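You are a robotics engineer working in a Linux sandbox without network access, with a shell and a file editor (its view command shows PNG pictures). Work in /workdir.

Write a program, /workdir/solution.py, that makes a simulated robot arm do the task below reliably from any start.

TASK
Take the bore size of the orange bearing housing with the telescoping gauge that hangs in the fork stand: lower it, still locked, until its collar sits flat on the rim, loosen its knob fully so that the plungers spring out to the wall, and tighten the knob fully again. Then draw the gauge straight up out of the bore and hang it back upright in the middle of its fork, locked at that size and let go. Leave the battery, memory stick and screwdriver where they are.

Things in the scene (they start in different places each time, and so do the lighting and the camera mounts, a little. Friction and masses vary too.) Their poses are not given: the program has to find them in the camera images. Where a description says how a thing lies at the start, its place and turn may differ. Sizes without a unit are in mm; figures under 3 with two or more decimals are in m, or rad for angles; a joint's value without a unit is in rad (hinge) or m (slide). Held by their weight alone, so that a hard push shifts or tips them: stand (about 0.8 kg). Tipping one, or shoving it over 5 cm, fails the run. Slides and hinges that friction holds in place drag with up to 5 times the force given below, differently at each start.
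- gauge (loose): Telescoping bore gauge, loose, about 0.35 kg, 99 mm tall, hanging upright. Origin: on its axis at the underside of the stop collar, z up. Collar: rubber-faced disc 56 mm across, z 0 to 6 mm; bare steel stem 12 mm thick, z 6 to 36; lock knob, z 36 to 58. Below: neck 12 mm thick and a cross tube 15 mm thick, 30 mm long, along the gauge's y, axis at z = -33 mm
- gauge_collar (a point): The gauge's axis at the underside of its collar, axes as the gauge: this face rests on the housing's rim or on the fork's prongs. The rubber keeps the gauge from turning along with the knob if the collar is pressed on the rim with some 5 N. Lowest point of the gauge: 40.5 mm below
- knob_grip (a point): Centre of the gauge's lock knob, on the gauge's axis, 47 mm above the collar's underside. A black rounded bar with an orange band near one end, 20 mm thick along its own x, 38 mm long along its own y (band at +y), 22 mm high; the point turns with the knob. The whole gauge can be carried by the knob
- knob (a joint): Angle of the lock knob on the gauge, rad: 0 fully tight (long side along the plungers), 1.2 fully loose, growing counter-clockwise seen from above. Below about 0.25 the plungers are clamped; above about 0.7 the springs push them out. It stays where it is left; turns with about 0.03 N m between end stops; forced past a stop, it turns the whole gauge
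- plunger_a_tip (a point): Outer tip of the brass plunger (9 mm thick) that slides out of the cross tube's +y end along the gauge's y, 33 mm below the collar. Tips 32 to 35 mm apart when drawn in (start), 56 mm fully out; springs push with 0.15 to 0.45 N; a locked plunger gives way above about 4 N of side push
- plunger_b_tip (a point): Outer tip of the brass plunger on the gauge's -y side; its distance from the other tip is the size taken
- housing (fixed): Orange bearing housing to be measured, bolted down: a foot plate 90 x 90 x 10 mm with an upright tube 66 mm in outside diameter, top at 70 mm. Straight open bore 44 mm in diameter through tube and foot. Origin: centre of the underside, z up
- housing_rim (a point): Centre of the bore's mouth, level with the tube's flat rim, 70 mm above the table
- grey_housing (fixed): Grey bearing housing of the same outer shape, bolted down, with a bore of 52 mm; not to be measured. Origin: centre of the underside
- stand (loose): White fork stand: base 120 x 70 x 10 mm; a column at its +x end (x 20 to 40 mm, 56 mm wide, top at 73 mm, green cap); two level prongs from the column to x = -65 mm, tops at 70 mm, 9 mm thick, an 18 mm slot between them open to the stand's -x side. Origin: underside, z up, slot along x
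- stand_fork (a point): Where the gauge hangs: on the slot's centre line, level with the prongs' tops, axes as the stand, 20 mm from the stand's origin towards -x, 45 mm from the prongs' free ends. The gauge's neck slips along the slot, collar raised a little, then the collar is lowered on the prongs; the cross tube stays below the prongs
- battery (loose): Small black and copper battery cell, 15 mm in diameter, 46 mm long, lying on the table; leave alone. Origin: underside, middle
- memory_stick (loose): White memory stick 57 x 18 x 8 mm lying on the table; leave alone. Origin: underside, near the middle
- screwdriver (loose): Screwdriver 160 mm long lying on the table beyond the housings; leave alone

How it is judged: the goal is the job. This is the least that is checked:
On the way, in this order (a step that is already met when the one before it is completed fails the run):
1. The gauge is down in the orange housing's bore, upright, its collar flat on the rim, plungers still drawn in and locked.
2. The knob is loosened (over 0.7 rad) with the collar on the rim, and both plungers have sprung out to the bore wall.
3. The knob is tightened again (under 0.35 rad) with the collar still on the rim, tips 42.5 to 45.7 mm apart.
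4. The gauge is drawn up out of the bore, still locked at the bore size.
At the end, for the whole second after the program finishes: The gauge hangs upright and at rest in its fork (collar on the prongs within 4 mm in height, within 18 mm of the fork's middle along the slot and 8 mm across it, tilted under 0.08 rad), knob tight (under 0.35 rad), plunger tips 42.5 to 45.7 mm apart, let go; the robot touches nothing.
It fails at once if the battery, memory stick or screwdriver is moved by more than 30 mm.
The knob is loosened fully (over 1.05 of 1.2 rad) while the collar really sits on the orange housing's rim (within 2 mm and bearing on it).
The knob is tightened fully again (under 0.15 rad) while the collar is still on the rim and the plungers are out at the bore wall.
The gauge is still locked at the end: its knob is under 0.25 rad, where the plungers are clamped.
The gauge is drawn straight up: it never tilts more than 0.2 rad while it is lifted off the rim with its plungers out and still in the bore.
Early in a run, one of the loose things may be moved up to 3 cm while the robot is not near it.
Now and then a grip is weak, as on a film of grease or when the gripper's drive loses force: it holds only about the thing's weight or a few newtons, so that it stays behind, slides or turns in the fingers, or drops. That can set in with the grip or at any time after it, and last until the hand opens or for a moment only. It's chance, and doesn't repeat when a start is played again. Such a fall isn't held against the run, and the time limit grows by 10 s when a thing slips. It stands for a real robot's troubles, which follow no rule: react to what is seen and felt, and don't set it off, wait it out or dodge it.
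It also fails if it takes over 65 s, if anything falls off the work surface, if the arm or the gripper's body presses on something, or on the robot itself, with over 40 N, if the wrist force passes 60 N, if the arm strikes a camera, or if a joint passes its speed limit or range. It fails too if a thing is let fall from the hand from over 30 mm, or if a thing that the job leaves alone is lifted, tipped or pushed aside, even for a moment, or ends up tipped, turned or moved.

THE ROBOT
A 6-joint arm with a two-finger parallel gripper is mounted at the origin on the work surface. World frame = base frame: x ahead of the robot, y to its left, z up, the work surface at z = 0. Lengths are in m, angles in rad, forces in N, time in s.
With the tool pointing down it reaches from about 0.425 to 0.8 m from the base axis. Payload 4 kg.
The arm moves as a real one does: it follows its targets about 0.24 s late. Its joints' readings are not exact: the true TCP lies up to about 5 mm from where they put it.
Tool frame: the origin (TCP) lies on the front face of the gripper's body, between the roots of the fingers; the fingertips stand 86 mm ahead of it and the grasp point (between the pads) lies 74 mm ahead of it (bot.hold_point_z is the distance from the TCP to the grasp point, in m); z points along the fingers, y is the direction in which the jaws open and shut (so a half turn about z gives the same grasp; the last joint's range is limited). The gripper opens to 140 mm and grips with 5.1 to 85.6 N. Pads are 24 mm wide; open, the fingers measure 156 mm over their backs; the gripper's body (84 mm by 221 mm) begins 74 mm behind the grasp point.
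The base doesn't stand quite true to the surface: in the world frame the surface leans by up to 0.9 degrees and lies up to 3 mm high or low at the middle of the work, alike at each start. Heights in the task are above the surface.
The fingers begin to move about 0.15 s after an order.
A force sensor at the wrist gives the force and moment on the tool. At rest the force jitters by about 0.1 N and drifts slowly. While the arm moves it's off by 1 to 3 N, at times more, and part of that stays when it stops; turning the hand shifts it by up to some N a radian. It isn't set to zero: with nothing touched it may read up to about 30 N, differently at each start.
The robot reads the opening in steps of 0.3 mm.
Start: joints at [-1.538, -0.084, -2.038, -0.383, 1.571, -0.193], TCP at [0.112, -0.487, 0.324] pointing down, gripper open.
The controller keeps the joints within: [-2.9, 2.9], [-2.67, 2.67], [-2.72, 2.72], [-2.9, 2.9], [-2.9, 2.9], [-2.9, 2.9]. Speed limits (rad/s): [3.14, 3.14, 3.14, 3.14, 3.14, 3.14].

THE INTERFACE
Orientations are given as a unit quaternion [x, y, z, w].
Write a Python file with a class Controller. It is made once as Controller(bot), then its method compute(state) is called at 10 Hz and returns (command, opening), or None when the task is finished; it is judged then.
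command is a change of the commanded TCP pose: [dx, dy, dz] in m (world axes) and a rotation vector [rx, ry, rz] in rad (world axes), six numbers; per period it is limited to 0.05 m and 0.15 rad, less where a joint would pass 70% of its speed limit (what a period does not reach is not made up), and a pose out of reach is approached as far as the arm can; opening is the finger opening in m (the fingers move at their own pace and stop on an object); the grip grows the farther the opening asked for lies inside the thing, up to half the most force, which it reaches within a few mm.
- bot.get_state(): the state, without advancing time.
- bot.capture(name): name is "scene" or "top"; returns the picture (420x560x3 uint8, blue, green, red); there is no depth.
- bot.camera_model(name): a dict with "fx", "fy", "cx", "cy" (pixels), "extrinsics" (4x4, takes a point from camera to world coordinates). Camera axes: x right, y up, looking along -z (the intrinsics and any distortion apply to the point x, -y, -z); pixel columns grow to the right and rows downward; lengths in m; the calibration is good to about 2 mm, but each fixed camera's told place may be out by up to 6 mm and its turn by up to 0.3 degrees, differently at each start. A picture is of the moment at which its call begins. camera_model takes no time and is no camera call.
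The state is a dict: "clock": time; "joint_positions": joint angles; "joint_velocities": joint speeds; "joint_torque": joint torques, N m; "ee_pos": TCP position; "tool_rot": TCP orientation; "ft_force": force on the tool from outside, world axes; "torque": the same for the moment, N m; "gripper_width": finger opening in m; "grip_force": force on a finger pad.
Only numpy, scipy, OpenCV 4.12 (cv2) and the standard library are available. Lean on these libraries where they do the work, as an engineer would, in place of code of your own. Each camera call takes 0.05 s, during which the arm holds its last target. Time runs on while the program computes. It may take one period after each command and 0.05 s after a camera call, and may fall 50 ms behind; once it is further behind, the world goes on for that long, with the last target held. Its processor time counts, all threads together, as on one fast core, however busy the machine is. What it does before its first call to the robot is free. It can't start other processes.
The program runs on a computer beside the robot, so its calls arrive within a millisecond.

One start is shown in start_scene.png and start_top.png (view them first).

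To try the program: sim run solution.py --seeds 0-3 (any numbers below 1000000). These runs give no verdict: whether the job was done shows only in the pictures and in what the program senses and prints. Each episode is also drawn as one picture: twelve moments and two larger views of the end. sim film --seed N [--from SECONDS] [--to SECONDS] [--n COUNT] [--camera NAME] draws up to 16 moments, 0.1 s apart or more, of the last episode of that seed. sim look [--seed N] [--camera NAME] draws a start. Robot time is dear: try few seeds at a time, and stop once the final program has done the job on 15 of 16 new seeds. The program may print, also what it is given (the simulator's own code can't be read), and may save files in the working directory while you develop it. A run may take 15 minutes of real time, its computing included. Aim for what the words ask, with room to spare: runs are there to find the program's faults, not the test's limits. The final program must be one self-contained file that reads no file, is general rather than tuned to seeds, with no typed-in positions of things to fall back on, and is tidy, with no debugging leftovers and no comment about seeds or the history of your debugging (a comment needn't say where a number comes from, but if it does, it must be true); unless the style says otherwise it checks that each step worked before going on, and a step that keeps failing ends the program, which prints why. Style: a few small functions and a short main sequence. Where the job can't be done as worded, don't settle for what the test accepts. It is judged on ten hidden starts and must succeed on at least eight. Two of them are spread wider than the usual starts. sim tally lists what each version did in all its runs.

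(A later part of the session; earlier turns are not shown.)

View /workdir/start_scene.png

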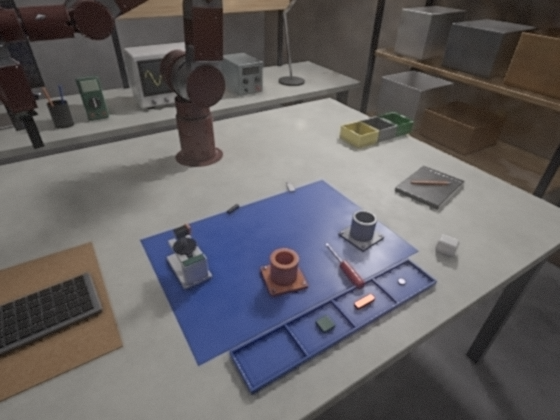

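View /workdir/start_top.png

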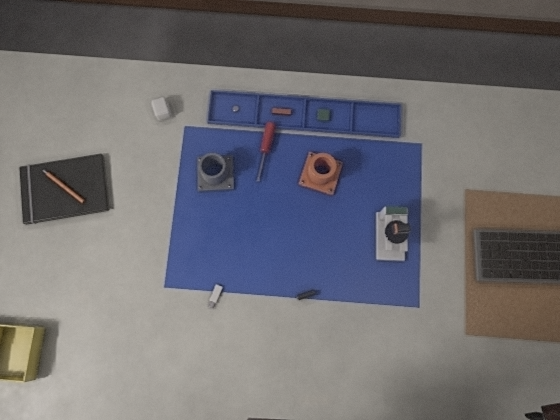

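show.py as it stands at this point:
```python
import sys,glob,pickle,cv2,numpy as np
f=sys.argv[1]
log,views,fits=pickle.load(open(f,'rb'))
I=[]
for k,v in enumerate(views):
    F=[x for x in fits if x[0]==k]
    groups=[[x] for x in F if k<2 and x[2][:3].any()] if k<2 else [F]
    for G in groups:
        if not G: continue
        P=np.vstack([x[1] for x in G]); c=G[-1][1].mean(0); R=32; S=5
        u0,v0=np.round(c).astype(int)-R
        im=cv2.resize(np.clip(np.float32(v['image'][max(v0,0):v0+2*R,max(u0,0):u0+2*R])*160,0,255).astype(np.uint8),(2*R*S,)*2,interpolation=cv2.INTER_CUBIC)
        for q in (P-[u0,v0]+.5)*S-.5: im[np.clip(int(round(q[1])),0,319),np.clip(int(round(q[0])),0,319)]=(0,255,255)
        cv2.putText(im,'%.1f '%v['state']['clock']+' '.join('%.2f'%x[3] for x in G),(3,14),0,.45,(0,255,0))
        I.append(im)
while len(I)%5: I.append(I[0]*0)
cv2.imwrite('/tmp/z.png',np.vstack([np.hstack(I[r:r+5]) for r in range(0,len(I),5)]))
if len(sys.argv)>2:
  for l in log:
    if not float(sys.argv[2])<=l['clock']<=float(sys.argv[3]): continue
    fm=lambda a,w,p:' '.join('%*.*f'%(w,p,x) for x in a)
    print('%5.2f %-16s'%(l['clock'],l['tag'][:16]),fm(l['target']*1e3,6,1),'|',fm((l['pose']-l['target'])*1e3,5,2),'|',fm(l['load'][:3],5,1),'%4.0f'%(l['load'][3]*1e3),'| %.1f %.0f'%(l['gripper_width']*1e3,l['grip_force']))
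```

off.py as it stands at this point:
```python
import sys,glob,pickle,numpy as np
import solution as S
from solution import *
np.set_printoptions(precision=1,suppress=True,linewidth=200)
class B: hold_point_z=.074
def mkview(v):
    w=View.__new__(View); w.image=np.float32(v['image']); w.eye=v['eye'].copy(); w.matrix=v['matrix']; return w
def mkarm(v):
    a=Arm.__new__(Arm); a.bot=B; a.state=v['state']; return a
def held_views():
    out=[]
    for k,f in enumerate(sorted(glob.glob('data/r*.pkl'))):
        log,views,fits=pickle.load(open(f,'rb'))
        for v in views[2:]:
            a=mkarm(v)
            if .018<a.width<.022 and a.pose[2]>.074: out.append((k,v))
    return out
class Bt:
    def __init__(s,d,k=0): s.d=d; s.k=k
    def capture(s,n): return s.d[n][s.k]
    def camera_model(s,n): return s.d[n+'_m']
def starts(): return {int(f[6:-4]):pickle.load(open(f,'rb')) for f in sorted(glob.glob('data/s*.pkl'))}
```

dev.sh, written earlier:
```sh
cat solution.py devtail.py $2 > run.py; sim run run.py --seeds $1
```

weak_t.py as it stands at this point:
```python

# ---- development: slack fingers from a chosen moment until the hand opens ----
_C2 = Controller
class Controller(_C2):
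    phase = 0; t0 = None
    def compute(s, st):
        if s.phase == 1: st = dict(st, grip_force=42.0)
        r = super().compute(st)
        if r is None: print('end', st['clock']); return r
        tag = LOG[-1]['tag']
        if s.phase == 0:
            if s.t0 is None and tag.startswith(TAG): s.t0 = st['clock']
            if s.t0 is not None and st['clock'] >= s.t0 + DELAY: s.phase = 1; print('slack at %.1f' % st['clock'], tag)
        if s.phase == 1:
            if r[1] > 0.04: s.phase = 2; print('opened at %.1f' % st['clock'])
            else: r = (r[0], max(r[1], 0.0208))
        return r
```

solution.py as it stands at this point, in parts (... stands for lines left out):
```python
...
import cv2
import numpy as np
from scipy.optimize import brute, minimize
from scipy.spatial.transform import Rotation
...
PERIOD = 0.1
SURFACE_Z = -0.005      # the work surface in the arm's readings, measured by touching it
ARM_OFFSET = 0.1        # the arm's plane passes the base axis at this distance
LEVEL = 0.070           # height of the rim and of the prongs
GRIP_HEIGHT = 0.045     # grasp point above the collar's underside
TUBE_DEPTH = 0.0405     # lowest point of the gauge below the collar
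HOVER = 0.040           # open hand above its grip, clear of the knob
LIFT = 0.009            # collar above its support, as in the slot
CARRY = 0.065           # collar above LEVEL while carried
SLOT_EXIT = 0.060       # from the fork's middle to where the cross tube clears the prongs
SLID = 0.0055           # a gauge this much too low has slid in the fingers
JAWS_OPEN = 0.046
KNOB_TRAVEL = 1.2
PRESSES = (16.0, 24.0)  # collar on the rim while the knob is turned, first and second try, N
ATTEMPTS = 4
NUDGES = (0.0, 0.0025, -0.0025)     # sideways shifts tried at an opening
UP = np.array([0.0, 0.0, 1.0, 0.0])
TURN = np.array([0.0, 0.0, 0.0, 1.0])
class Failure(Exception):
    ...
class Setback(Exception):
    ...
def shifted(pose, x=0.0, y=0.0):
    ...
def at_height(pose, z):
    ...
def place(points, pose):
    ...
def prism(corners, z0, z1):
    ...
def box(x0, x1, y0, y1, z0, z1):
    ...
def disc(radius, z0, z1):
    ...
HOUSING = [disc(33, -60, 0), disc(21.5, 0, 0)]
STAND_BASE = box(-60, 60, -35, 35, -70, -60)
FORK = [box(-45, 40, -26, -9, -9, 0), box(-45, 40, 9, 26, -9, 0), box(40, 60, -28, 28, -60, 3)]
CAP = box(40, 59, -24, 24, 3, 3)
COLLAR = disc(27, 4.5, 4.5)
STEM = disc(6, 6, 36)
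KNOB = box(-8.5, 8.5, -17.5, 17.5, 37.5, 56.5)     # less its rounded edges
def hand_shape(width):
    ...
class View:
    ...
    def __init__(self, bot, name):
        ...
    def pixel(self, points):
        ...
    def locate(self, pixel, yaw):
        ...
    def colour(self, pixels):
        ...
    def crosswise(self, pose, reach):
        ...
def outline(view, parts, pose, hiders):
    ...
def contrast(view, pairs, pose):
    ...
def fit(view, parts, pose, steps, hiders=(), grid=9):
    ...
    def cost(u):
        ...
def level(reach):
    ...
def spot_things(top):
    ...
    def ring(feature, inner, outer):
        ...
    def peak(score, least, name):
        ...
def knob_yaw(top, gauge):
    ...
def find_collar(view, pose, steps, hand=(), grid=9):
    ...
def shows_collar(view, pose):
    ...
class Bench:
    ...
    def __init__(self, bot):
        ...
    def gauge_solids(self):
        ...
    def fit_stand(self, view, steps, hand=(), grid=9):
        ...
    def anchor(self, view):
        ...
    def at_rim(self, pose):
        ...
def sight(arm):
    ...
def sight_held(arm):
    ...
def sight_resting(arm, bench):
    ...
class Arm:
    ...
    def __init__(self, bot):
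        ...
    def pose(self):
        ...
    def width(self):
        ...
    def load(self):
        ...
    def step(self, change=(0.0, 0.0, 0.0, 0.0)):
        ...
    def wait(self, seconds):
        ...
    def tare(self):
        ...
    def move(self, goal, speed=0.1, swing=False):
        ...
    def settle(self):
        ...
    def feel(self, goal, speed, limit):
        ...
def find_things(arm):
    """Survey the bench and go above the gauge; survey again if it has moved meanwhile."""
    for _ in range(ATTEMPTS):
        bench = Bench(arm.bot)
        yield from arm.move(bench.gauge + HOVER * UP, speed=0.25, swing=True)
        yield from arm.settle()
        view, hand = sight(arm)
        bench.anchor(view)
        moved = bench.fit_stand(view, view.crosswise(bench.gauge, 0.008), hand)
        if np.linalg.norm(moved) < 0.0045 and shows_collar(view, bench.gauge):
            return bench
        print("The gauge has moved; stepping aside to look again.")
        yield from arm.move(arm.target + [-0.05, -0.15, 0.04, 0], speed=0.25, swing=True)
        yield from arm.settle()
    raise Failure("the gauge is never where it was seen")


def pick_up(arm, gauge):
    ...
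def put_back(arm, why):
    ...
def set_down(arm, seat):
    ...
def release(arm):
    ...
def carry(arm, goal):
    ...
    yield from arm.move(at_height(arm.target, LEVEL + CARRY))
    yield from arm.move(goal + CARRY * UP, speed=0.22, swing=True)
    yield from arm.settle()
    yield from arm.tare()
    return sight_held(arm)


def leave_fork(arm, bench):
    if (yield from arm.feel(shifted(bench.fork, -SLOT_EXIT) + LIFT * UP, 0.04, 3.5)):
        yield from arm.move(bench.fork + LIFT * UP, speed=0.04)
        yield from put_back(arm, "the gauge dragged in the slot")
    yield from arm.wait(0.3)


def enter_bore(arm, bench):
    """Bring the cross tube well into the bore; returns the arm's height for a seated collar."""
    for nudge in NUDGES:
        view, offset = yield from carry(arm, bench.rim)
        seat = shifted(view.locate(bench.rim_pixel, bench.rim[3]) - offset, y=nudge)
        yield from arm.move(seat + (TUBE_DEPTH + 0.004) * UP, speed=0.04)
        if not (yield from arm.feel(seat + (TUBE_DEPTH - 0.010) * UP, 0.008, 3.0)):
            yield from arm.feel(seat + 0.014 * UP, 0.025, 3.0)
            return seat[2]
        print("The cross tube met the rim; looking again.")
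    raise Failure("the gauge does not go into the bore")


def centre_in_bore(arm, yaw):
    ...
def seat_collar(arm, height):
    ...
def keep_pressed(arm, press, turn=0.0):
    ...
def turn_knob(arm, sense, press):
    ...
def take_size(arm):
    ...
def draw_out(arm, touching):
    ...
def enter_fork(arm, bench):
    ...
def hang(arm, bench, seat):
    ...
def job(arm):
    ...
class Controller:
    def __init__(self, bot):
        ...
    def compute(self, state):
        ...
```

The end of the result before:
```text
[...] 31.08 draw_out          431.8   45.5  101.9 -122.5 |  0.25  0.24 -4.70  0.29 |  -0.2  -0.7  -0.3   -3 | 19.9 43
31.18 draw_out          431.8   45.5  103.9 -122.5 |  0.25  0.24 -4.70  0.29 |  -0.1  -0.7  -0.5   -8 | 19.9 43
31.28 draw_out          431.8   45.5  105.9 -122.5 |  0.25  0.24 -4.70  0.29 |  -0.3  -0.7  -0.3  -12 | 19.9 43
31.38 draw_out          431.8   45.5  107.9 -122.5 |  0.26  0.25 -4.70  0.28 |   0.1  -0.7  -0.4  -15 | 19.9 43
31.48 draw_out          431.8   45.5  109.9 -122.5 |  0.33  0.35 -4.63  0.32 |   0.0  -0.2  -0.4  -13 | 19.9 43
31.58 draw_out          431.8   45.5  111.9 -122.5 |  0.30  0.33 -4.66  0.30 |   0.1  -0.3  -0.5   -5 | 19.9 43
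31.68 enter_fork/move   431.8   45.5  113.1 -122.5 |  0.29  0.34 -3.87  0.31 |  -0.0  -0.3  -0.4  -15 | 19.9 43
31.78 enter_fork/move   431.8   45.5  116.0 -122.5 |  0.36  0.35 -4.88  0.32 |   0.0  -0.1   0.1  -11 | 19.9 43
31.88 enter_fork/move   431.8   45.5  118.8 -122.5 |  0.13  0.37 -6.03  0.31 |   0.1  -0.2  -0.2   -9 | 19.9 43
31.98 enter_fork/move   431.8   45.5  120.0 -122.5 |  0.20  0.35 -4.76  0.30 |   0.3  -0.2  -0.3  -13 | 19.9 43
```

```bash
cd /workdir && sed -i 's/if r\[1\] > 0.04: s.phase = 2/if r[1] > 0.04 or st["clock"] > s.t0 + DELAY + DUR: s.phase = 2/' weak_t.py && mk(){ (echo "TAG='$1'; DELAY=$2; DUR=$3"; cat weak_t.py) > weak.py; }; F='drawn\|1 run\|F out'
mk take_size 1.0 99; sh dev.sh 29 weak.py | grep -v "$F"; mk draw_out 1.8 1.6; sh dev.sh 31 weak.py| grep -v "$F";  mk enter_bore/feel 1.6 2; sh dev.sh 33 weak.py| grep -v "$F"; mk hang/feel 0.1 99; sh dev.sh 26 weak.py| grep -v "$F"
```

```text
seed 29: stopped at 65.00 s: out of time (65.0 s, 0.58 s of it while the program computed)
  peaks (forces smoothed over 0.04 s; joint_speed as a share of its limit): {'wrist_N': 32.1, 'joint_speed': 0.41}
  printed:
    slack at 24.0 take_size/turn_knob/keep_pressed
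    Setback: the fingers slide down the knob.
    opened at 26.2
    held [-0.1 -1. ] dz -2.3 | 7s w 19.9 | held [0.2 0.4] dz -1.2 | 20s centre [-0.9  0.1] | z 70.6 | turn True 1.35 | rest [-73.8 374.6] | held [0.2 0.4] dz -0.2 | 32s w 20.6 | 37s centre [ 1.9 -0.2] | z 69.9 | turn False 1.40 | turn True -1.28 | turn True 1.30 | turn True -1.30 | held [-0.2 -3. ] dz -0.4 | z 69.3
    data/r1799218771580011983.pkl
seed 31: ran (63.52 s, 0.57 s of it while the program computed)
  peaks (forces smoothed over 0.04 s; joint_speed as a share of its limit): {'wrist_N': 19.04, 'joint_speed': 0.34}
  printed:
    slack at 29.9 draw_out
    opened at 31.6
    Setback: the gauge slipped out of the fingers.
    The gauge hangs in its fork, locked at the bore's size.
    held [-0.6 -2.1] dz -2.1 | 8s w 19.9 | held [-1.5 -2.5] dz 1.7 | 20s centre [-0.3  0.1] | z 70.4 | turn True 1.18 | turn True -1.28 | rest [ 43.6 180.9] | held [0.2 0.2] dz 1.2 | 37s w 19.9 | 41s centre [-1.   0.2] | z 69.9 | turn True 1.25 | turn True -1.28 | held [-0.  -0.1] dz 3.6 | z 69.5 | rest [ 2.4 -0.2]
    data/r1799218813535626482.pkl
    end 62.0667
seed 33: ran (50.24 s, 0.49 s of it while the program computed)
  peaks (forces smoothed over 0.04 s; joint_speed as a share of its limit): {'wrist_N': 21.9, 'joint_speed': 0.29}
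  printed:
    slack at 15.0 enter_bore/feel
    opened at 17.1
    Setback: the gauge slipped out of the fingers.
    The gauge hangs in its fork, locked at the bore's size.
    held [-0.  -0.2] dz 0.1 | 8s w 19.9 | held [-0.6 -0.8] dz -2.0 | rest [ 12.3 205.7] | held [-3.1 -4.7] dz -0.2 | 23s w 20.6 | 26s centre [ 3.4 -0.4] | z 73.9 | turn True 1.25 | turn True -1.33 | held [-2.1 -7.2] dz -1.4 | z 69.4 | rest [ 5.  -2.2]
    data/r1799218847489575389.pkl
    end 48.8167
seed 26: ran (49.56 s, 0.61 s of it while the program computed)
  peaks (forces smoothed over 0.04 s; joint_speed as a share of its limit): {'wrist_N': 22.47, 'joint_speed': 0.41}
  printed:
    slack at 37.2 hang/feel
    Setback: the gauge dragged in the slot.
    opened at 38.2
    The gauge hangs in its fork, locked at the bore's size.
    held [-0.5 -1.5] dz -1.3 | 8s w 19.9 | held [-0.8 -1.2] dz -0.7 | 20s centre [ 2.2 -0.4] | z 70.4 | turn True 1.18 | turn True -1.28 | held [-0.5 -1.8] dz 2.5 | rest [-19.9  -0.7] | held [-0.8 -2.6] dz -3.8 | 44s w 19.9 | z 70.0 | rest [ 1.3 -0.2]
    data/r1799218874332921939.pkl
    end 48.125
```

```bash
cd /workdir && python3 show.py data/r1799218847489575389.pkl 14.5 29 | cut -c1-125 | awk 'NR%2==0'
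```

View /tmp/z.png

```text
14.61 enter_bore/feel   597.0   31.1  104.4 -590.1 |  0.13  0.33  1.75  0.39 |   0.2   0.2   0.0   -5 | 19.9 43
14.81 enter_bore/feel   597.0   31.1  102.8 -590.1 |  0.13  0.33  1.75  0.39 |   0.1   0.5  -0.0   -6 | 19.9 43
15.01 enter_bore/feel   597.0   31.1  101.3 -590.1 |  0.13  0.33  1.75  0.39 |   0.3   0.2   0.1   -5 | 19.9 43
15.21 enter_bore/feel   597.0   31.1   98.1 -590.1 |  0.52  0.30  3.74  0.40 |  -0.3   0.1   3.0   -3 | 20.6 42
15.41 enter_bore/feel   597.0   31.1  102.0 -590.1 |  0.61  0.28 -2.96  0.40 |   0.3   0.5   3.3    3 | 20.9 42
15.61 centre_in_bore/m  597.0   31.1  102.0 -500.6 | -0.23  0.38 -2.56 -80.66 |   0.3   0.2   3.3   -3 | 20.9 42
15.81 centre_in_bore/m  597.0   31.1  102.0 -299.6 |  0.08  0.33 -0.64 -196.94 |  -0.1   0.3   3.0   -7 | 20.9 42
16.01 centre_in_bore/m  597.0   31.1  102.0 -138.4 | -0.03  0.34 -0.50 -189.70 |  -0.2   0.6   3.5   -3 | 20.9 42
16.21 centre_in_bore/w  597.0   31.1  102.0 -114.9 | -0.04  0.35 -0.47 -67.07 |  -0.1  -0.3   3.8    7 | 20.9 42
16.41 centre_in_bore/t  597.0   31.1  102.0 -114.9 | -0.05  0.35 -0.41 -13.40 |  -0.2   0.1   3.1    4 | 20.9 42
16.61 centre_in_bore/f  599.7   30.8  102.0 -114.9 | -2.17  0.60  0.17 -2.06 |  -0.1   0.2  -0.1   -3 | 20.9 42
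16.81 centre_in_bore/f  602.3   30.5  102.0 -114.9 | -2.59  0.66  0.50  0.01 |   0.0   0.3  -0.2    4 | 20.9 42
17.01 centre_in_bore/f  605.0   30.2  102.0 -114.9 | -2.87  0.70  0.06  0.37 |  -0.2   0.3   0.1    7 | 20.9 42
17.21 centre_in_bore/f  607.6   29.9  102.0 -114.9 | -2.94  0.67 -0.06  0.37 |   0.1   0.1  -0.2   -6 | 20.9 0
17.41 centre_in_bore/f  610.3   29.6  102.0 -114.9 | -2.96  0.68 -0.09  0.39 |  -0.1   0.2   0.1    0 | 2.7 0
17.61 release/wait      610.3   29.6  102.0 -114.9 | -0.69  0.39 -0.11  0.35 |  -0.0   0.1   0.1   -3 | 5.3 0
17.81 release/wait      610.3   29.6  102.0 -114.9 | -0.06  0.34 -0.08  0.38 |  -0.1   0.3   0.1   -2 | 42.5 0
18.01 release/move      610.3   29.6  106.0 -114.9 | -0.06  0.35 -4.04  0.39 |  -0.2   0.3   0.2   -1 | 45.8 0
18.21 release/move      610.3   29.6  110.0 -114.9 | -0.16  0.37 -5.07  0.41 |  -0.1   0.1  -0.2    0 | 46.1 0
18.41 release/settle/w  610.3   29.6  110.0 -114.9 |  0.28  0.32 -0.95  0.40 |   0.1  -0.1   0.1   -1 | 46.1 0
18.61 release/settle    610.3   29.6  110.0 -114.9 |  0.04  0.32 -0.38  0.37 |   0.2   0.0   0.1    4 | 46.1 0
18.92 pick_up/move      607.3   30.0  107.5 -114.9 |  3.04 -0.07  2.45  0.38 |   0.2   0.3  -0.1    1 | 46.1 0
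19.12 pick_up/move      601.4   30.8  102.5 -114.9 |  6.20 -0.58  5.14  0.36 |   0.4  -0.0  -0.1    3 | 46.1 0
19.32 pick_up/move      598.5   31.2  100.0 -114.9 |  3.99 -0.40  3.21  0.38 |   0.1   0.1  -0.0   -3 | 46.1 0
19.52 pick_up/move      598.5   31.2   95.6 -114.9 |  1.10 -0.07  4.89  0.28 |   0.3   0.5   0.0   -4 | 46.1 0
19.72 pick_up/move      598.5   31.2   85.0 -114.9 |  1.05 -0.04 11.80  0.11 |   0.4   0.2   0.8   -0 | 46.1 0
19.92 pick_up/move      598.5   31.2   74.4 -114.9 |  0.27  0.20 11.91  0.27 |   0.4   0.1   0.5    1 | 46.1 0
20.12 pick_up/move      598.5   31.2   70.0 -114.9 | -0.03  0.30  6.14  0.34 |   0.5   0.1   0.1   -4 | 46.1 0
20.32 pick_up/settle/w  598.5   31.2   70.0 -114.9 |  0.05  0.33  1.26  0.39 |  -0.1  -0.1  -0.0    3 | 46.1 0
20.52 pick_up/settle    598.5   31.2   70.0 -114.9 |  0.29  0.33  0.46  0.43 |  -0.1  -0.1   0.1    5 | 46.1 0
20.72 pick_up           598.5   31.2   70.0 -114.9 |  0.21  0.32  0.15  0.43 |   0.1  -0.1   0.0   -3 | 46.1 0
20.92 pick_up           598.5   31.2   70.0 -114.9 | -0.05  0.23 -0.17  0.14 |  -0.9  -0.5   1.0  -66 | 33.2 6
21.12 pick_up           598.5   31.2   70.0 -114.9 |  0.01  0.70 -0.14  0.64 |  -0.0   0.9  -0.0  -37 | 26.6 7
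21.32 pick_up           598.5   31.2   70.0 -114.9 | -0.03  0.51 -0.15  0.56 |  -0.4   0.2  -0.1  -41 | 20.6 36
21.52 pick_up/wait      598.5   31.2   70.0 -114.9 | -0.02  0.51 -0.15  0.65 |  -0.2   0.1  -0.2    6 | 20.6 41
21.72 pick_up/move      598.5   31.2   70.4 -114.9 | -0.02  0.51 -0.60  0.59 |  -0.4   0.3  -0.0   12 | 20.6 41
21.92 pick_up/move      598.5   31.2   73.5 -114.9 | -0.08  0.52 -3.63  0.51 |   1.4   0.4  -1.3    5 | 20.6 42
22.12 pick_up/move      598.5   31.2   77.3 -114.9 | -1.71  0.62 -6.31  0.51 |  -0.0  -0.3  -4.2   -7 | 20.6 42
22.32 pick_up/move      598.5   31.2   79.0 -114.9 | -0.12  0.45 -2.74  0.51 |   0.2   0.0  -3.3   -7 | 20.6 42
22.52 pick_up/settle/w  598.5   31.2   79.0 -114.9 |  0.01  0.44 -0.70  0.51 |   0.3   0.0  -3.4   -9 | 20.6 42
22.72 pick_up/settle    598.5   31.2   79.0 -114.9 | -0.02  0.44 -0.31  0.51 |   0.1   0.1  -3.5    1 | 20.6 42
22.97 centre_in_bore/m  598.5   31.2   79.0 -114.9 |  0.06  0.44 -0.13  0.51 |   0.2  -0.0  -0.1    6 | 20.6 42
23.17 centre_in_bore/m  598.5   31.2   79.0 -114.9 |  0.09  0.43 -0.08  0.50 |   0.0   0.0  -0.1   -0 | 20.6 42
23.37 centre_in_bore/w  598.5   31.2   79.0 -114.9 |  0.11  0.32 -0.06  0.31 |  -0.0  -0.1  -0.1    3 | 20.6 42
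23.57 centre_in_bore/f  599.8   31.0   79.0 -114.9 | -1.21  0.44 -0.06  0.37 |  -0.0   0.1  -0.1   -7 | 20.6 42
23.77 centre_in_bore/f  602.4   30.7   79.0 -114.9 | -2.03  0.57  1.05  0.39 |   0.1   0.1   0.4    2 | 20.6 42
23.97 centre_in_bore/f  605.1   30.4   79.0 -114.9 | -2.88  0.74  0.10  0.46 |  -0.5   0.1  -0.1   -4 | 20.6 42
24.17 centre_in_bore/f  607.7   30.1   79.0 -114.9 | -3.05  1.08 -0.17  0.60 |  -0.5   0.7   0.3  -14 | 20.6 42
24.37 centre_in_bore/f  610.4   29.8   79.0 -114.9 | -3.71  3.14 -0.93  1.82 |  -1.6   4.8  -0.5  -23 | 19.9 43
24.57 centre_in_bore/f  605.0   30.4   79.0 -114.9 |  2.74  2.34 -1.29  1.38 |  -3.4   5.1   1.0  -66 | 19.9 43
24.77 centre_in_bore/f  602.2   30.7   79.0 -114.9 |  3.37  1.49 -0.81  1.41 |  -1.6   3.5  -0.0  -16 | 19.9 43
24.97 centre_in_bore/f  599.4   31.1   79.0 -114.9 |  3.56  0.41 -0.03  0.93 |  -0.4   3.7  -0.4   -1 | 19.9 43
25.17 centre_in_bore/f  596.6   31.4   79.0 -114.9 |  3.60 -0.48  0.20  0.28 |   0.3   3.1  -0.2    0 | 19.9 43
25.37 centre_in_bore/f  593.9   31.7   79.0 -114.9 |  3.83 -0.77  0.48  0.12 |   1.2   2.5  -0.1   10 | 19.9 43
25.57 centre_in_bore/m  598.3   31.2   79.0 -114.9 | -2.39  0.01  0.29  0.10 |   0.3   2.5  -0.2   -5 | 19.9 43
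25.77 centre_in_bore/m  601.3   30.9   79.0 -114.9 | -3.05  0.11  0.24 -0.08 |  -0.1   2.1  -0.2  -11 | 19.9 43
25.97 seat_collar/set_  601.9   30.8   77.8 -114.9 | -1.47  0.22  0.87 -0.03 |  -1.1   2.4   0.2  -20 | 19.9 43
26.17 seat_collar/set_  601.9   30.8   75.4 -114.9 | -0.47  0.43  2.17  0.25 |  -0.7   2.7   0.5  -19 | 19.9 43
26.37 seat_collar/set_  601.9   30.8   73.0 -114.9 |  0.19  0.57  2.76  0.45 |  -1.4   3.0   0.8  -27 | 19.9 43
26.57 seat_collar/set_  601.9   30.8   74.9 -114.9 |  0.48  0.65 -1.04  0.56 |  -0.8   3.5   0.6  -13 | 19.9 43
26.77 seat_collar/keep  601.8   31.0   74.3 -114.9 |  0.20  0.38 -0.74  0.54 |  -0.2   3.2  -0.1   -4 | 19.9 43
26.97 seat_collar/keep  601.8   31.2   73.7 -114.9 |  0.06  0.10  0.10  0.33 |  -0.7   3.1  -0.4  -12 | 19.9 43
27.17 seat_collar/keep  601.8   31.4   73.1 -114.9 |  0.03 -0.01  0.67  0.30 |  -0.6   3.0  -0.3   -8 | 19.9 43
27.37 seat_collar/keep  601.7   31.5   72.5 -114.9 |  0.26 -0.09  1.18  0.22 |  -1.3   2.7   0.5  -28 | 19.9 43
27.57 seat_collar/keep  601.6   31.7   71.9 -114.9 |  0.48 -0.11  1.12  0.33 |  -0.9   2.7   0.7  -16 | 19.9 43
27.77 seat_collar/keep  601.6   31.8   71.3 -114.9 |  0.32 -0.22  0.84  0.25 |  -0.5   2.2   0.7   -3 | 19.9 43
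27.97 seat_collar/keep  601.6   32.0   70.7 -114.9 |  0.20 -0.29  0.71  0.20 |  -0.7   1.9   0.6  -12 | 19.9 43
28.17 seat_collar/keep  601.5   32.1   70.1 -114.9 |  0.19 -0.27  0.68  0.14 |  -0.8   1.4   0.4   -9 | 19.9 43
28.37 seat_collar/keep  601.5   32.2   69.5 -114.9 |  0.20 -0.22  0.68  0.13 |  -0.4   1.1   0.3   -7 | 19.9 43
28.57 seat_collar/keep  601.5   32.2   68.9 -114.9 |  0.39 -0.19  1.00  0.10 |  -2.5   0.8   3.4  -46 | 19.9 43
28.77 seat_collar/keep  601.3   32.3   68.3 -114.9 |  0.93 -0.17  1.56  0.11 |  -4.8   0.6   7.5  -68 | 19.9 43
28.97 seat_collar/keep  600.9   32.3   67.9 -114.9 |  1.51 -0.18  1.96  0.10 |  -7.1   0.5  11.3  -94 | 19.9 43
```

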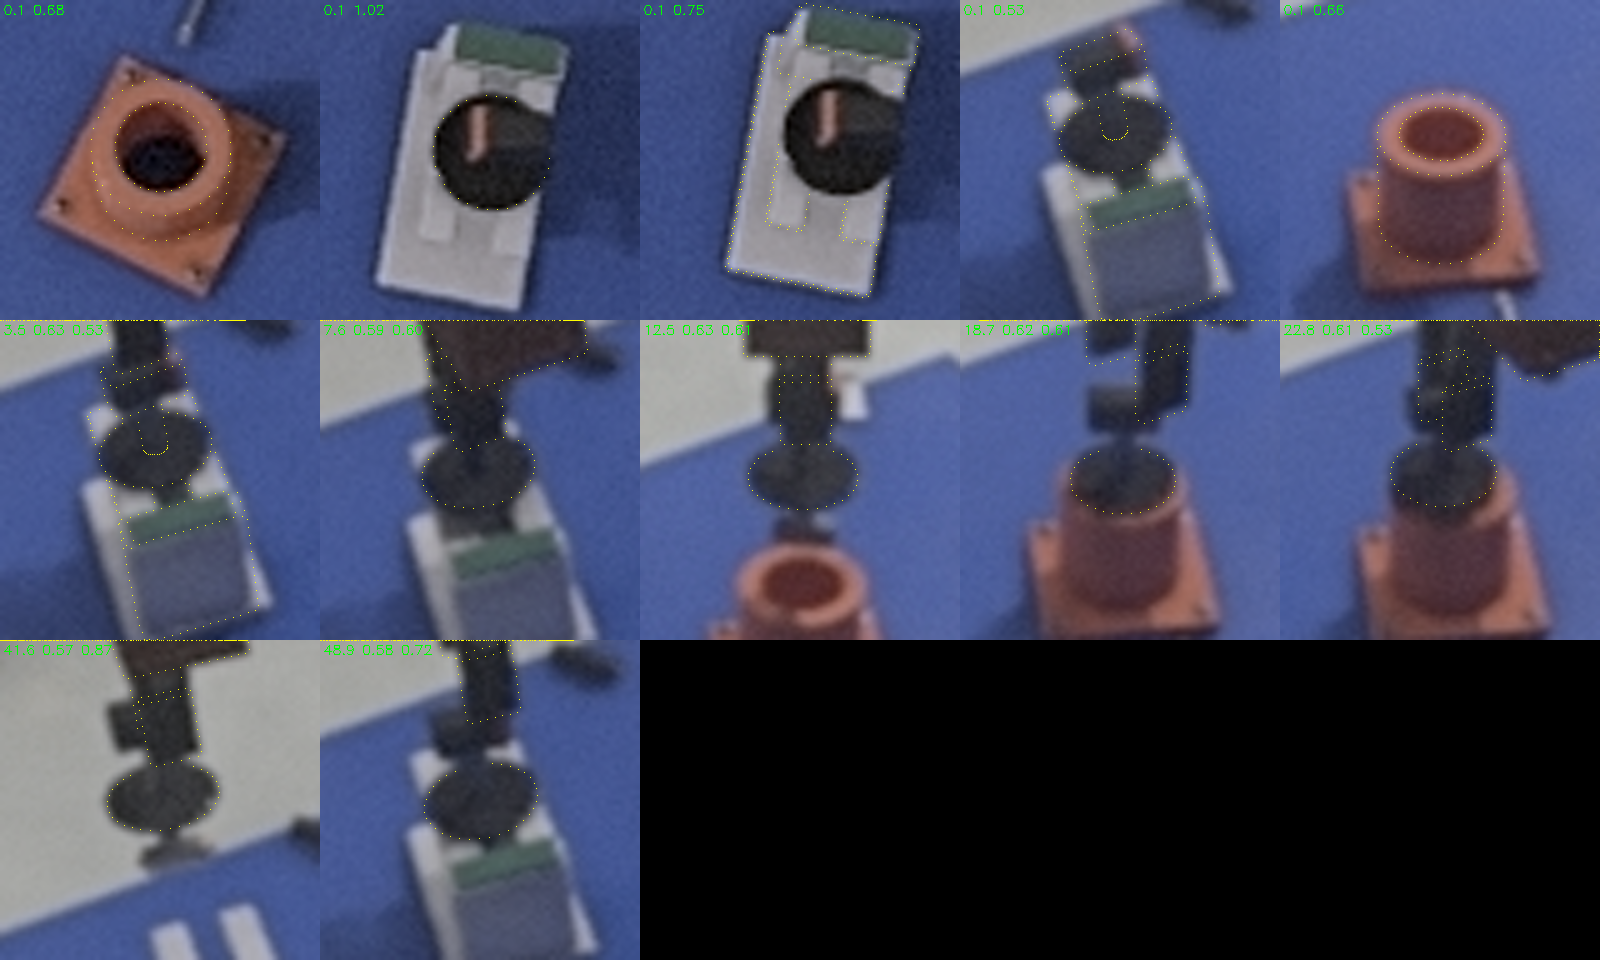

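```bash
cd /workdir && cat > mv.py <<'E'
from off import *
import copy
rng=np.random.default_rng(0); res=[]; base=[]
class BV:
    def __init__(s,v): s.v=v
def fakeView(bot,name): return mkview(bot.v[name] if isinstance(bot.v,dict) and name in bot.v else bot.v)
S.View=fakeView
seen=set()
for f in sorted(glob.glob('data/r*.pkl'))[-30:]:
    log,views,fits=pickle.load(open(f,'rb'))
    if len(views)<3: continue
    key=round(views[0]['eye'][0],5)
    if key in seen: continue
    seen.add(key)
    b0=S.Bench(BV({'top':views[0],'scene':views[1]})); side=mkview(views[1])
    a=Arm.__new__(Arm); a.state=views[2]['state']; a.bot=BV(views[2]); a.bot.hold_point_z=.074
    if a.width<.04: continue
    view,hand=S.sight(a)
    for d in [0]+list(rng.uniform(.004,.03,14)):
        b=copy.deepcopy(b0); t=rng.uniform(0,6.3); s=d*np.array([np.cos(t),np.sin(t),0,0])
        b.fork_pixel=side.pixel((side.locate(b.fork_pixel,0)+s)[:3]); b.gauge_pixel=side.pixel((side.locate(b.gauge_pixel,0)+s)[:3])
        b.anchor(view); m=np.linalg.norm(b.fit_stand(view,view.crosswise(b.gauge,.008),hand))
        ok=m<.0045 and shows_collar(view,b.gauge)
        (res if d else base).append((d*1e3,m*1e3,ok))
print(np.array(base)[:,1], np.array(base)[:,2].all()); res=np.array(res); print(len(res),'missed',res[res[:,2]>0][:,:2].T)
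E
python3 mv.py
cat > moved.py <<'E'
_bi = Bench.__init__; NB = []
def _b2(self, bot):
    _bi(self, bot); NB.append(1); print('bench', self.gauge*1e3, self.fork*1e3, self.rim*1e3)
    if len(NB) == 1: self.gauge[:2] += [.02, .02]; self.gauge_pixel += [12, 0]; self.fork_pixel += [12, 0]
Bench.__init__ = _b2
def pick_up(arm, g):
    raise Failure('t %.1f' % arm.state['clock']); yield
E
sh dev.sh 25,32,34,35 moved.py | grep -v "drawn\|F out\|peaks"
```

```text
[0.6 0.1 0.2 0.4 0.7 0.1 0.3 0.  0.7 0.3 0.1 0.1 0.4 0.3 0.3 0.1] True
224 missed [[4.4 4.1 5.4 4.4 5.1 4.3 4.  5.9]
 [3.3 2.9 3.3 3.1 3.7 4.2 3.1 4.3]]
seed 25: ran (8.02 s, 0.62 s of it while the program computed)
  printed:
    bench [ 404.4 -266.5   70.   188.2] [ 411.  -266.5   70.   -97.5] [609.7 283.9  70.    0. ]
    The gauge has moved; stepping aside to look again.
    bench [ 404.2 -266.1   70.   200.1] [ 410.4 -266.6   70.   -98. ] [609.7 283.8  70.    0. ]
    Stopped: t 6.6.
    
    data/r1799218938815158785.pkl
seed 32: ran (8.74 s, 0.64 s of it while the program computed)
  printed:
    bench [ 591.8 -226.4   70.    53.2] [ 591.1 -227.1   70.  -131.1] [668.2 193.   70.    0. ]
    The gauge has moved; stepping aside to look again.
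    bench [ 591.7 -226.8   70.    66.4] [ 591.4 -227.    70.  -129.8] [668.2 193.   70.    0. ]
    Stopped: t 7.3.
    
    data/r1799218939418961909.pkl
seed 34: ran (8.32 s, 0.62 s of it while the program computed)
  printed:
    bench [ 433.7 -190.9   70.   425.3] [ 435.3 -191.3   70.   104.8] [594.1 322.7  70.    0. ]
    The gauge has moved; stepping aside to look again.
    bench [ 433.7 -191.    70.   432. ] [ 435.6 -191.4   70.    97.4] [594.3 322.9  70.    0. ]
    Stopped: t 6.9.
    
    data/r1799218940312581396.pkl
seed 35: ran (8.62 s, 0.62 s of it while the program computed)
  printed:
    bench [ 530.  -162.5   70.   661.3] [ 534.7 -159.7   70.   314.5] [538.7 310.5  70.    0. ]
    The gauge has moved; stepping aside to look again.
    bench [ 530.1 -162.7   70.   662.2] [ 534.6 -159.8   70.   309. ] [538.7 310.5  70.    0. ]
    Stopped: t 7.2.
    
    data/r1799218940338574414.pkl
4 run
```

```bash
cd /workdir && sed -i 's/np.linalg.norm(moved) < 0.0045/np.linalg.norm(moved) < 0.003/' solution.py && python3 - <<'E'
from off import *
R=[]
for k,d in starts().items():
    b=Bench(Bt(d)); e=shifted(b.fork,-SLOT_EXIT)
    R.append([k,*b.fork[[0,1,3]],np.hypot(*b.fork[:2]),np.hypot(*e[:2]),b.gauge[3]-b.fork[3],*b.rim[:2],np.hypot(*b.rim[:2])])
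R=np.array(R); np.set_printoptions(precision=3)
print(R.min(0)); print(R.max(0)); print(R[np.argsort(R[:,5])][:8]); print(R[np.argsort(R[:,9])][[0,1,2,-3,-2,-1]])
E
```

```text
[ 0.     0.382 -0.37  -0.347  0.425  0.365 -0.368  0.427 -0.105  0.444]
[147.      0.652  -0.077   0.339   0.683   0.637   0.478   0.682   0.352   0.697]
[[ 11.      0.384  -0.182  -0.333   0.425   0.365  -0.289   0.613   0.034   0.614]
 [137.      0.412  -0.152   0.08    0.439   0.385  -0.13    0.541   0.186   0.572]
 [102.      0.431  -0.139  -0.15    0.453   0.394   0.132   0.629   0.012   0.629]
 [121.      0.437  -0.151   0.049   0.463   0.408  -0.058   0.557   0.241   0.606]
 [109.      0.437  -0.178  -0.119   0.472   0.415   0.123   0.571   0.302   0.646]
 [147.      0.441  -0.163   0.031   0.471   0.416   0.176   0.441   0.049   0.444]
 [143.      0.441  -0.163   0.11    0.47    0.417  -0.217   0.643   0.059   0.646]
 [100.      0.432  -0.216  -0.326   0.483   0.423   0.318   0.516   0.351   0.624]]
[[147.      0.441  -0.163   0.031   0.471   0.416   0.176   0.441   0.049   0.444]
 [116.      0.53   -0.146   0.317   0.55    0.501   0.093   0.429   0.131   0.448]
 [136.      0.497  -0.192  -0.096   0.533   0.476  -0.142   0.441   0.123   0.458]
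 [ 13.      0.605  -0.229  -0.173   0.647   0.588  -0.368   0.68    0.059   0.683]
 [  7.      0.447  -0.218  -0.197   0.497   0.439   0.307   0.682  -0.06    0.685]
 [127.      0.516  -0.269   0.28    0.582   0.54    0.347   0.612   0.333   0.697]]
```

```bash
cd /workdir && python3 - <<'E'
s=open('solution.py').read()
old=s[s.index('def leave_fork'):s.index('def enter_bore')]
new='''def leave_fork(arm, bench):
    """Slip the neck along the slot until the cross tube is clear of the prongs."""
    outside = shifted(bench.fork, -SLOT_EXIT) + LIFT * UP
    if (yield from arm.feel(outside, 0.04, 3.5)):
        yield from arm.move(bench.fork + LIFT * UP, speed=0.04)
        yield from put_back(arm, "the gauge dragged in the slot")
    yield from arm.wait(0.3)
    if np.linalg.norm((arm.pose - outside)[:2]) > 0.009:
        raise Failure("the slot's open end is out of reach")


'''
s=s.replace(old,new)
open('solution.py','w').write(s)
import glob,pickle,numpy as np
E=[]
for f in sorted(glob.glob('data/r*.pkl'))[-45:]:
    log,_,_=pickle.load(open(f,'rb'))
    k=[i for i,l in enumerate(log) if l['tag'].startswith('leave_fork/wait')]
    if k: E.append(np.linalg.norm((log[k[-1]]['pose']-log[k[-1]]['target'])[:2])*1e3)
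print(np.round(E,1))
E
awk 'length>100{print FILENAME": "FNR": "length}' solution.py; python3 -m pyflakes solution.py 2>/dev/null; sim run solution.py --seeds 200-203
```

```text
[1.3 1.4 1.4 1.3 1.4 1.3 1.3 1.4 1.3 1.3 1.4 1.3 1.4 1.4 1.3 1.4 1.4 1.4
 1.4 1.3 1.3 1.2 1.2 1.4 1.4 1.4 1.3 1.3 1.4 1.3 1.2 1.3 1.4 1.4 1.3 1.3]
solution.py: 119: 101
solution.py: 204: 101
solution.py: 267: 103
solution.py: 278: 101
solution.py: 335: 102
solution.py: 501: 101
seed 200: ran (50.83 s, 0.38 s of it while the program computed)
  peaks (forces smoothed over 0.04 s; joint_speed as a share of its limit): {'wrist_N': 17.04, 'joint_speed': 0.4}
  printed:
    The gauge hangs in its fork, locked at the bore's size.
seed 201: ran (43.38 s, 0.43 s of it while the program computed)
  peaks (forces smoothed over 0.04 s; joint_speed as a share of its limit): {'wrist_N': 17.44, 'joint_speed': 0.35}
  printed:
    The gauge hangs in its fork, locked at the bore's size.
seed 202: ran (49.77 s, 0.42 s of it while the program computed)
  peaks (forces smoothed over 0.04 s; joint_speed as a share of its limit): {'wrist_N': 17.78, 'joint_speed': 0.4}
  printed:
    The gauge hangs in its fork, locked at the bore's size.
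seed 203: ran (44.35 s, 0.4 s of it while the program computed)
  peaks (forces smoothed over 0.04 s; joint_speed as a share of its limit): {'wrist_N': 19.07, 'joint_speed': 0.31}
  printed:
    The gauge hangs in its fork, locked at the bore's size.
seed 200 drawn, picture: /workdir/pics/film_116_200.png
seed 201 drawn, picture: /workdir/pics/film_116_201.png
seed 202 drawn, picture: /workdir/pics/film_116_202.png
seed 203 drawn, picture: /workdir/pics/film_116_203.png
4 run
```

```bash
cd /workdir && sim run solution.py --seeds 204-209 | grep -v drawn
```

```text
seed 204: ran (48.77 s, 0.32 s of it while the program computed)
  peaks (forces smoothed over 0.04 s; joint_speed as a share of its limit): {'wrist_N': 22.05, 'joint_speed': 0.37}
  printed:
    The gauge hangs in its fork, locked at the bore's size.
seed 205: ran (47.67 s, 0.42 s of it while the program computed)
  peaks (forces smoothed over 0.04 s; joint_speed as a share of its limit): {'wrist_N': 18.38, 'joint_speed': 0.39}
  printed:
    The gauge hangs in its fork, locked at the bore's size.
seed 206: ran (44.59 s, 0.44 s of it while the program computed)
  peaks (forces smoothed over 0.04 s; joint_speed as a share of its limit): {'wrist_N': 21.67, 'joint_speed': 0.31}
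  printed:
    The gauge hangs in its fork, locked at the bore's size.
seed 207: ran (49.87 s, 0.42 s of it while the program computed)
  peaks (forces smoothed over 0.04 s; joint_speed as a share of its limit): {'wrist_N': 20.52, 'joint_speed': 0.37}
  printed:
    The gauge hangs in its fork, locked at the bore's size.
seed 208: ran (49.78 s, 0.33 s of it while the program computed)
  peaks (forces smoothed over 0.04 s; joint_speed as a share of its limit): {'wrist_N': 20.77, 'joint_speed': 0.4}
  printed:
    The gauge hangs in its fork, locked at the bore's size.
seed 209: ran (50.05 s, 0.4 s of it while the program computed)
  peaks (forces smoothed over 0.04 s; joint_speed as a share of its limit): {'wrist_N': 17.16, 'joint_speed': 0.4}
  printed:
    The gauge hangs in its fork, locked at the bore's size.
6 run
```

```bash
cd /workdir && sim run solution.py --seeds 210-215 | grep -v drawn; python3 - <<'E'
import glob,cv2,numpy as np
I=[]
for s in range(200,216):
    im=cv2.imread(sorted(glob.glob(f'pics/film_*_{s}.png'))[-1])[675:,600:][130:400,130:480].copy()
    cv2.putText(im,str(s),(5,20),0,.7,(0,255,0),2); I.append(im)
cv2.imwrite('/tmp/e.png',np.vstack([np.hstack(I[r:r+4]) for r in range(0,16,4)]))
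E
```

View /tmp/e.png

```text
seed 210: ran (49.91 s, 0.36 s of it while the program computed)
  peaks (forces smoothed over 0.04 s; joint_speed as a share of its limit): {'wrist_N': 25.45, 'joint_speed': 0.4}
  printed:
    The gauge hangs in its fork, locked at the bore's size.
seed 211: ran (42.94 s, 0.49 s of it while the program computed)
  peaks (forces smoothed over 0.04 s; joint_speed as a share of its limit): {'wrist_N': 13.53, 'joint_speed': 0.33}
  printed:
    The gauge hangs in its fork, locked at the bore's size.
seed 212: ran (48.3 s, 0.35 s of it while the program computed)
  peaks (forces smoothed over 0.04 s; joint_speed as a share of its limit): {'wrist_N': 17.37, 'joint_speed': 0.39}
  printed:
    The gauge hangs in its fork, locked at the bore's size.
seed 213: ran (43.18 s, 0.33 s of it while the program computed)
  peaks (forces smoothed over 0.04 s; joint_speed as a share of its limit): {'wrist_N': 17.64, 'joint_speed': 0.36}
  printed:
    The gauge hangs in its fork, locked at the bore's size.
seed 214: ran (43.01 s, 0.46 s of it while the program computed)
  peaks (forces smoothed over 0.04 s; joint_speed as a share of its limit): {'wrist_N': 15.14, 'joint_speed': 0.37}
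  printed:
    The gauge hangs in its fork, locked at the bore's size.
seed 215: ran (52.09 s, 0.44 s of it while the program computed)
  peaks (forces smoothed over 0.04 s; joint_speed as a share of its limit): {'wrist_N': 18.02, 'joint_speed': 0.4}
  printed:
    The gauge hangs in its fork, locked at the bore's size.
6 run
```

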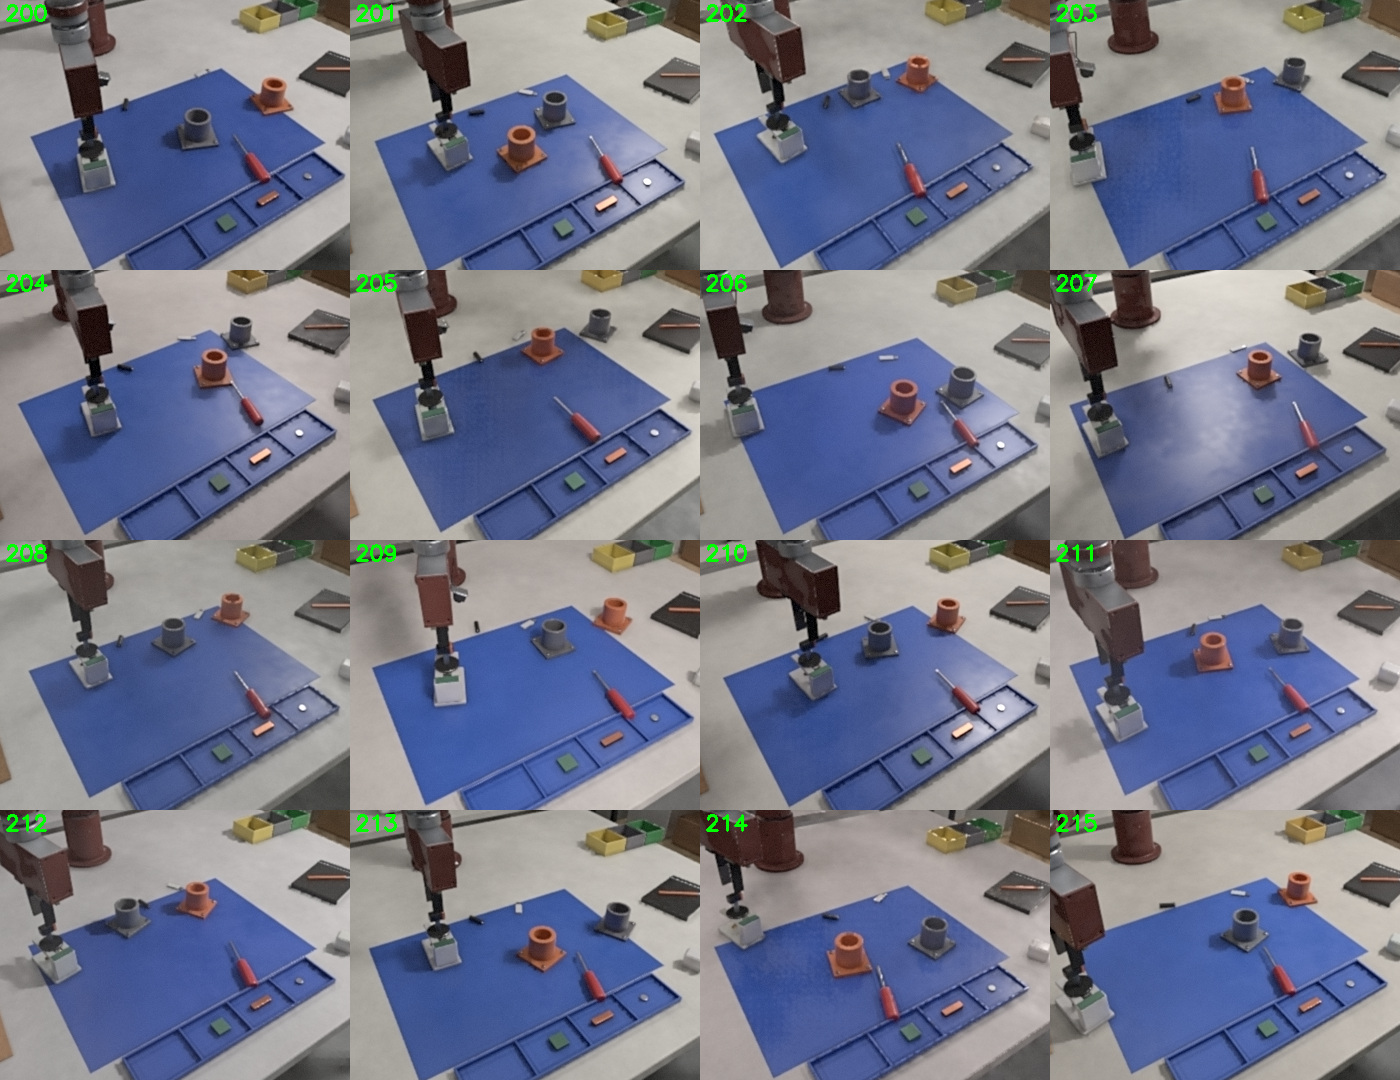

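```bash
cd /workdir && sim tally | tail -40; grep -n "#" solution.py; grep -n -i "seed\|open(\|pickle\|debug" solution.py; wc -l solution.py; sed -n '/^def seat_collar/,/^def enter_fork/p' solution.py
```

```text
versions 1-12: 95 runs
version 13, run.py: 1 runs, on seeds 29; peak wrist force 51 N, highest fall 0 mm, largest shift of a thing to be left alone 0 mm
version 14, run.py: 1 runs, on seeds 30; peak wrist force 22 N, highest fall 3 mm, largest shift of a thing to be left alone 0 mm
version 15, run.py: 1 runs, on seeds 31; peak wrist force 18 N, highest fall 0 mm, largest shift of a thing to be left alone 0 mm
version 16, run.py: 1 runs, on seeds 28; peak wrist force 16 N, highest fall 0 mm, largest shift of a thing to be left alone 0 mm
version 17, run.py: 1 runs, on seeds 28; peak wrist force 21 N, highest fall 0 mm, largest shift of a thing to be left alone 0 mm
version 18, run.py: 4 runs, on seeds 25,29,32-33; peak wrist force 25 N, highest fall 0 mm, largest shift of a thing to be left alone 0 mm
version 19, run.py: 1 runs, on seeds 29; peak wrist force 32 N, highest fall 0 mm, largest shift of a thing to be left alone 0 mm
version 20, run.py: 1 runs, on seeds 31; peak wrist force 19 N, highest fall 0 mm, largest shift of a thing to be left alone 0 mm
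version 21, run.py: 1 runs, on seeds 33; peak wrist force 22 N, highest fall 20 mm, largest shift of a thing to be left alone 0 mm
version 22, run.py: 1 runs, on seeds 26; peak wrist force 22 N, highest fall 0 mm, largest shift of a thing to be left alone 0 mm
version 23, run.py: 4 runs, on seeds 25,32,34-35; peak wrist force 1 N, highest fall 0 mm, largest shift of a thing to be left alone 0 mm
version 24, solution.py as it stands: 16 runs, on seeds 200-215; peak wrist force 25 N, highest fall 0 mm, largest shift of a thing to be left alone 0 mm
15:SURFACE_Z = -0.005      # the work surface in the arm's readings, measured by touching it
16:ARM_OFFSET = 0.1        # the arm's plane passes the base axis at this distance
17:LEVEL = 0.070           # height of the rim and of the prongs
18:GRIP_HEIGHT = 0.045     # grasp point above the collar's underside
19:TUBE_DEPTH = 0.0405     # lowest point of the gauge below the collar
20:HOVER = 0.040           # open hand above its grip, clear of the knob
21:LIFT = 0.009            # collar above its support, as in the slot
22:CARRY = 0.065           # collar above LEVEL while carried
23:SLOT_EXIT = 0.060       # from the fork's middle to where the cross tube clears the prongs
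24:SLID = 0.0055           # a gauge this much too low has slid in the fingers
27:PRESSES = (16.0, 24.0)  # collar on the rim while the knob is turned, first and second try, N
29:NUDGES = (0.0, 0.0025, -0.0025)     # sideways shifts tried at an opening
57:# ---- Shapes as the cameras see them: upright prisms in mm, later parts hiding earlier ones ----
78:KNOB = box(-8.5, 8.5, -17.5, 17.5, 37.5, 56.5)     # less its rounded edges
88:# ---- Seeing ----
248:        # The hand strays within the arm's plane, so the size is taken square to that plane.
250:        # The plungers have the least room, so they enter along what the camera judges best.
291:# ---- Moving and feeling: generators that yield one command per period ----
367:# ---- The steps ----
501:            trend = np.polyfit(*np.transpose(free[-10:]), 1)    # the sensor drifts as the hand turns
557:    gauge = bench.gauge - 0.04 * TURN    # jaws that err clockwise cannot loosen the knob
596 solution.py
def seat_collar(arm, height):
    """Set the collar on the rim and press it down; returns the target at which it just touches."""
    yield from set_down(arm, at_height(arm.target, height))
    touching = arm.target
    if arm.pose[2] > LEVEL + SLID:
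        raise Setback("the gauge sits too low in the fingers")
    for _ in range(25):
        if arm.load[2] > 0.7 * PRESSES[0]:
            return touching
        yield from keep_pressed(arm, PRESSES[0])
    raise Setback("the grip does not pass on the push")


def keep_pressed(arm, press, turn=0.0):
    """One period of pressing straight down, giving way sideways so that the collar stays put."""
    ease = np.clip(3e-5 * (arm.load[:3] - [0, 0, press]), -0.0003, 0.0003)
    yield from arm.step(np.r_[ease, turn])
    if arm.pose[2] < LEVEL - SLID:
        raise Setback("the fingers slide down the knob")


def turn_knob(arm, sense, press):
    """Turn through the knob's travel (+1 loosens); returns whether it ran free to a stop there."""
    start, free = arm.pose[3], []
    for _ in range(40):
        travel, drag = sense * (arm.pose[3] - start), -sense * arm.load[3]
        if travel < KNOB_TRAVEL - 0.12:
            free.append((travel, drag))
        else:
            trend = np.polyfit(*np.transpose(free[-10:]), 1)    # the sensor drifts as the hand turns
            stopped = drag > np.polyval(trend, travel) + 0.045 and arm.load[2] > 5
            if stopped or travel > KNOB_TRAVEL + 0.15:
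                yield from arm.wait(0.3)
                return stopped
        yield from keep_pressed(arm, press, sense * (0.08 if travel < 0.76 else 0.025))
    return False


def take_size(arm):
    """Loosen the knob fully and tighten it fully."""
    for press in PRESSES:
        loosened = yield from turn_knob(arm, +1, press)
        tightened = yield from turn_knob(arm, -1, press)
        if loosened and tightened:
            return
    raise Setback("the knob did not run from stop to stop")


def draw_out(arm, touching):
    """Stop pressing and draw the gauge straight up, giving way to any push on a plunger."""
    yield from arm.move(np.r_[touching[:3], arm.target[3]], speed=0.008)
    start = arm.target
    plungers = shifted(start, y=1.0) - start
    while arm.target[2] < LEVEL + TUBE_DEPTH:
        rise = np.interp(arm.target[2] - start[2], [0.001, 0.010], [0.0004, 0.002])
        push = plungers @ arm.load
        yield from arm.step(rise * UP + 0.0001 * np.sign(push) * (abs(push) > 2.5) * plungers)


def enter_fork(arm, bench):
```

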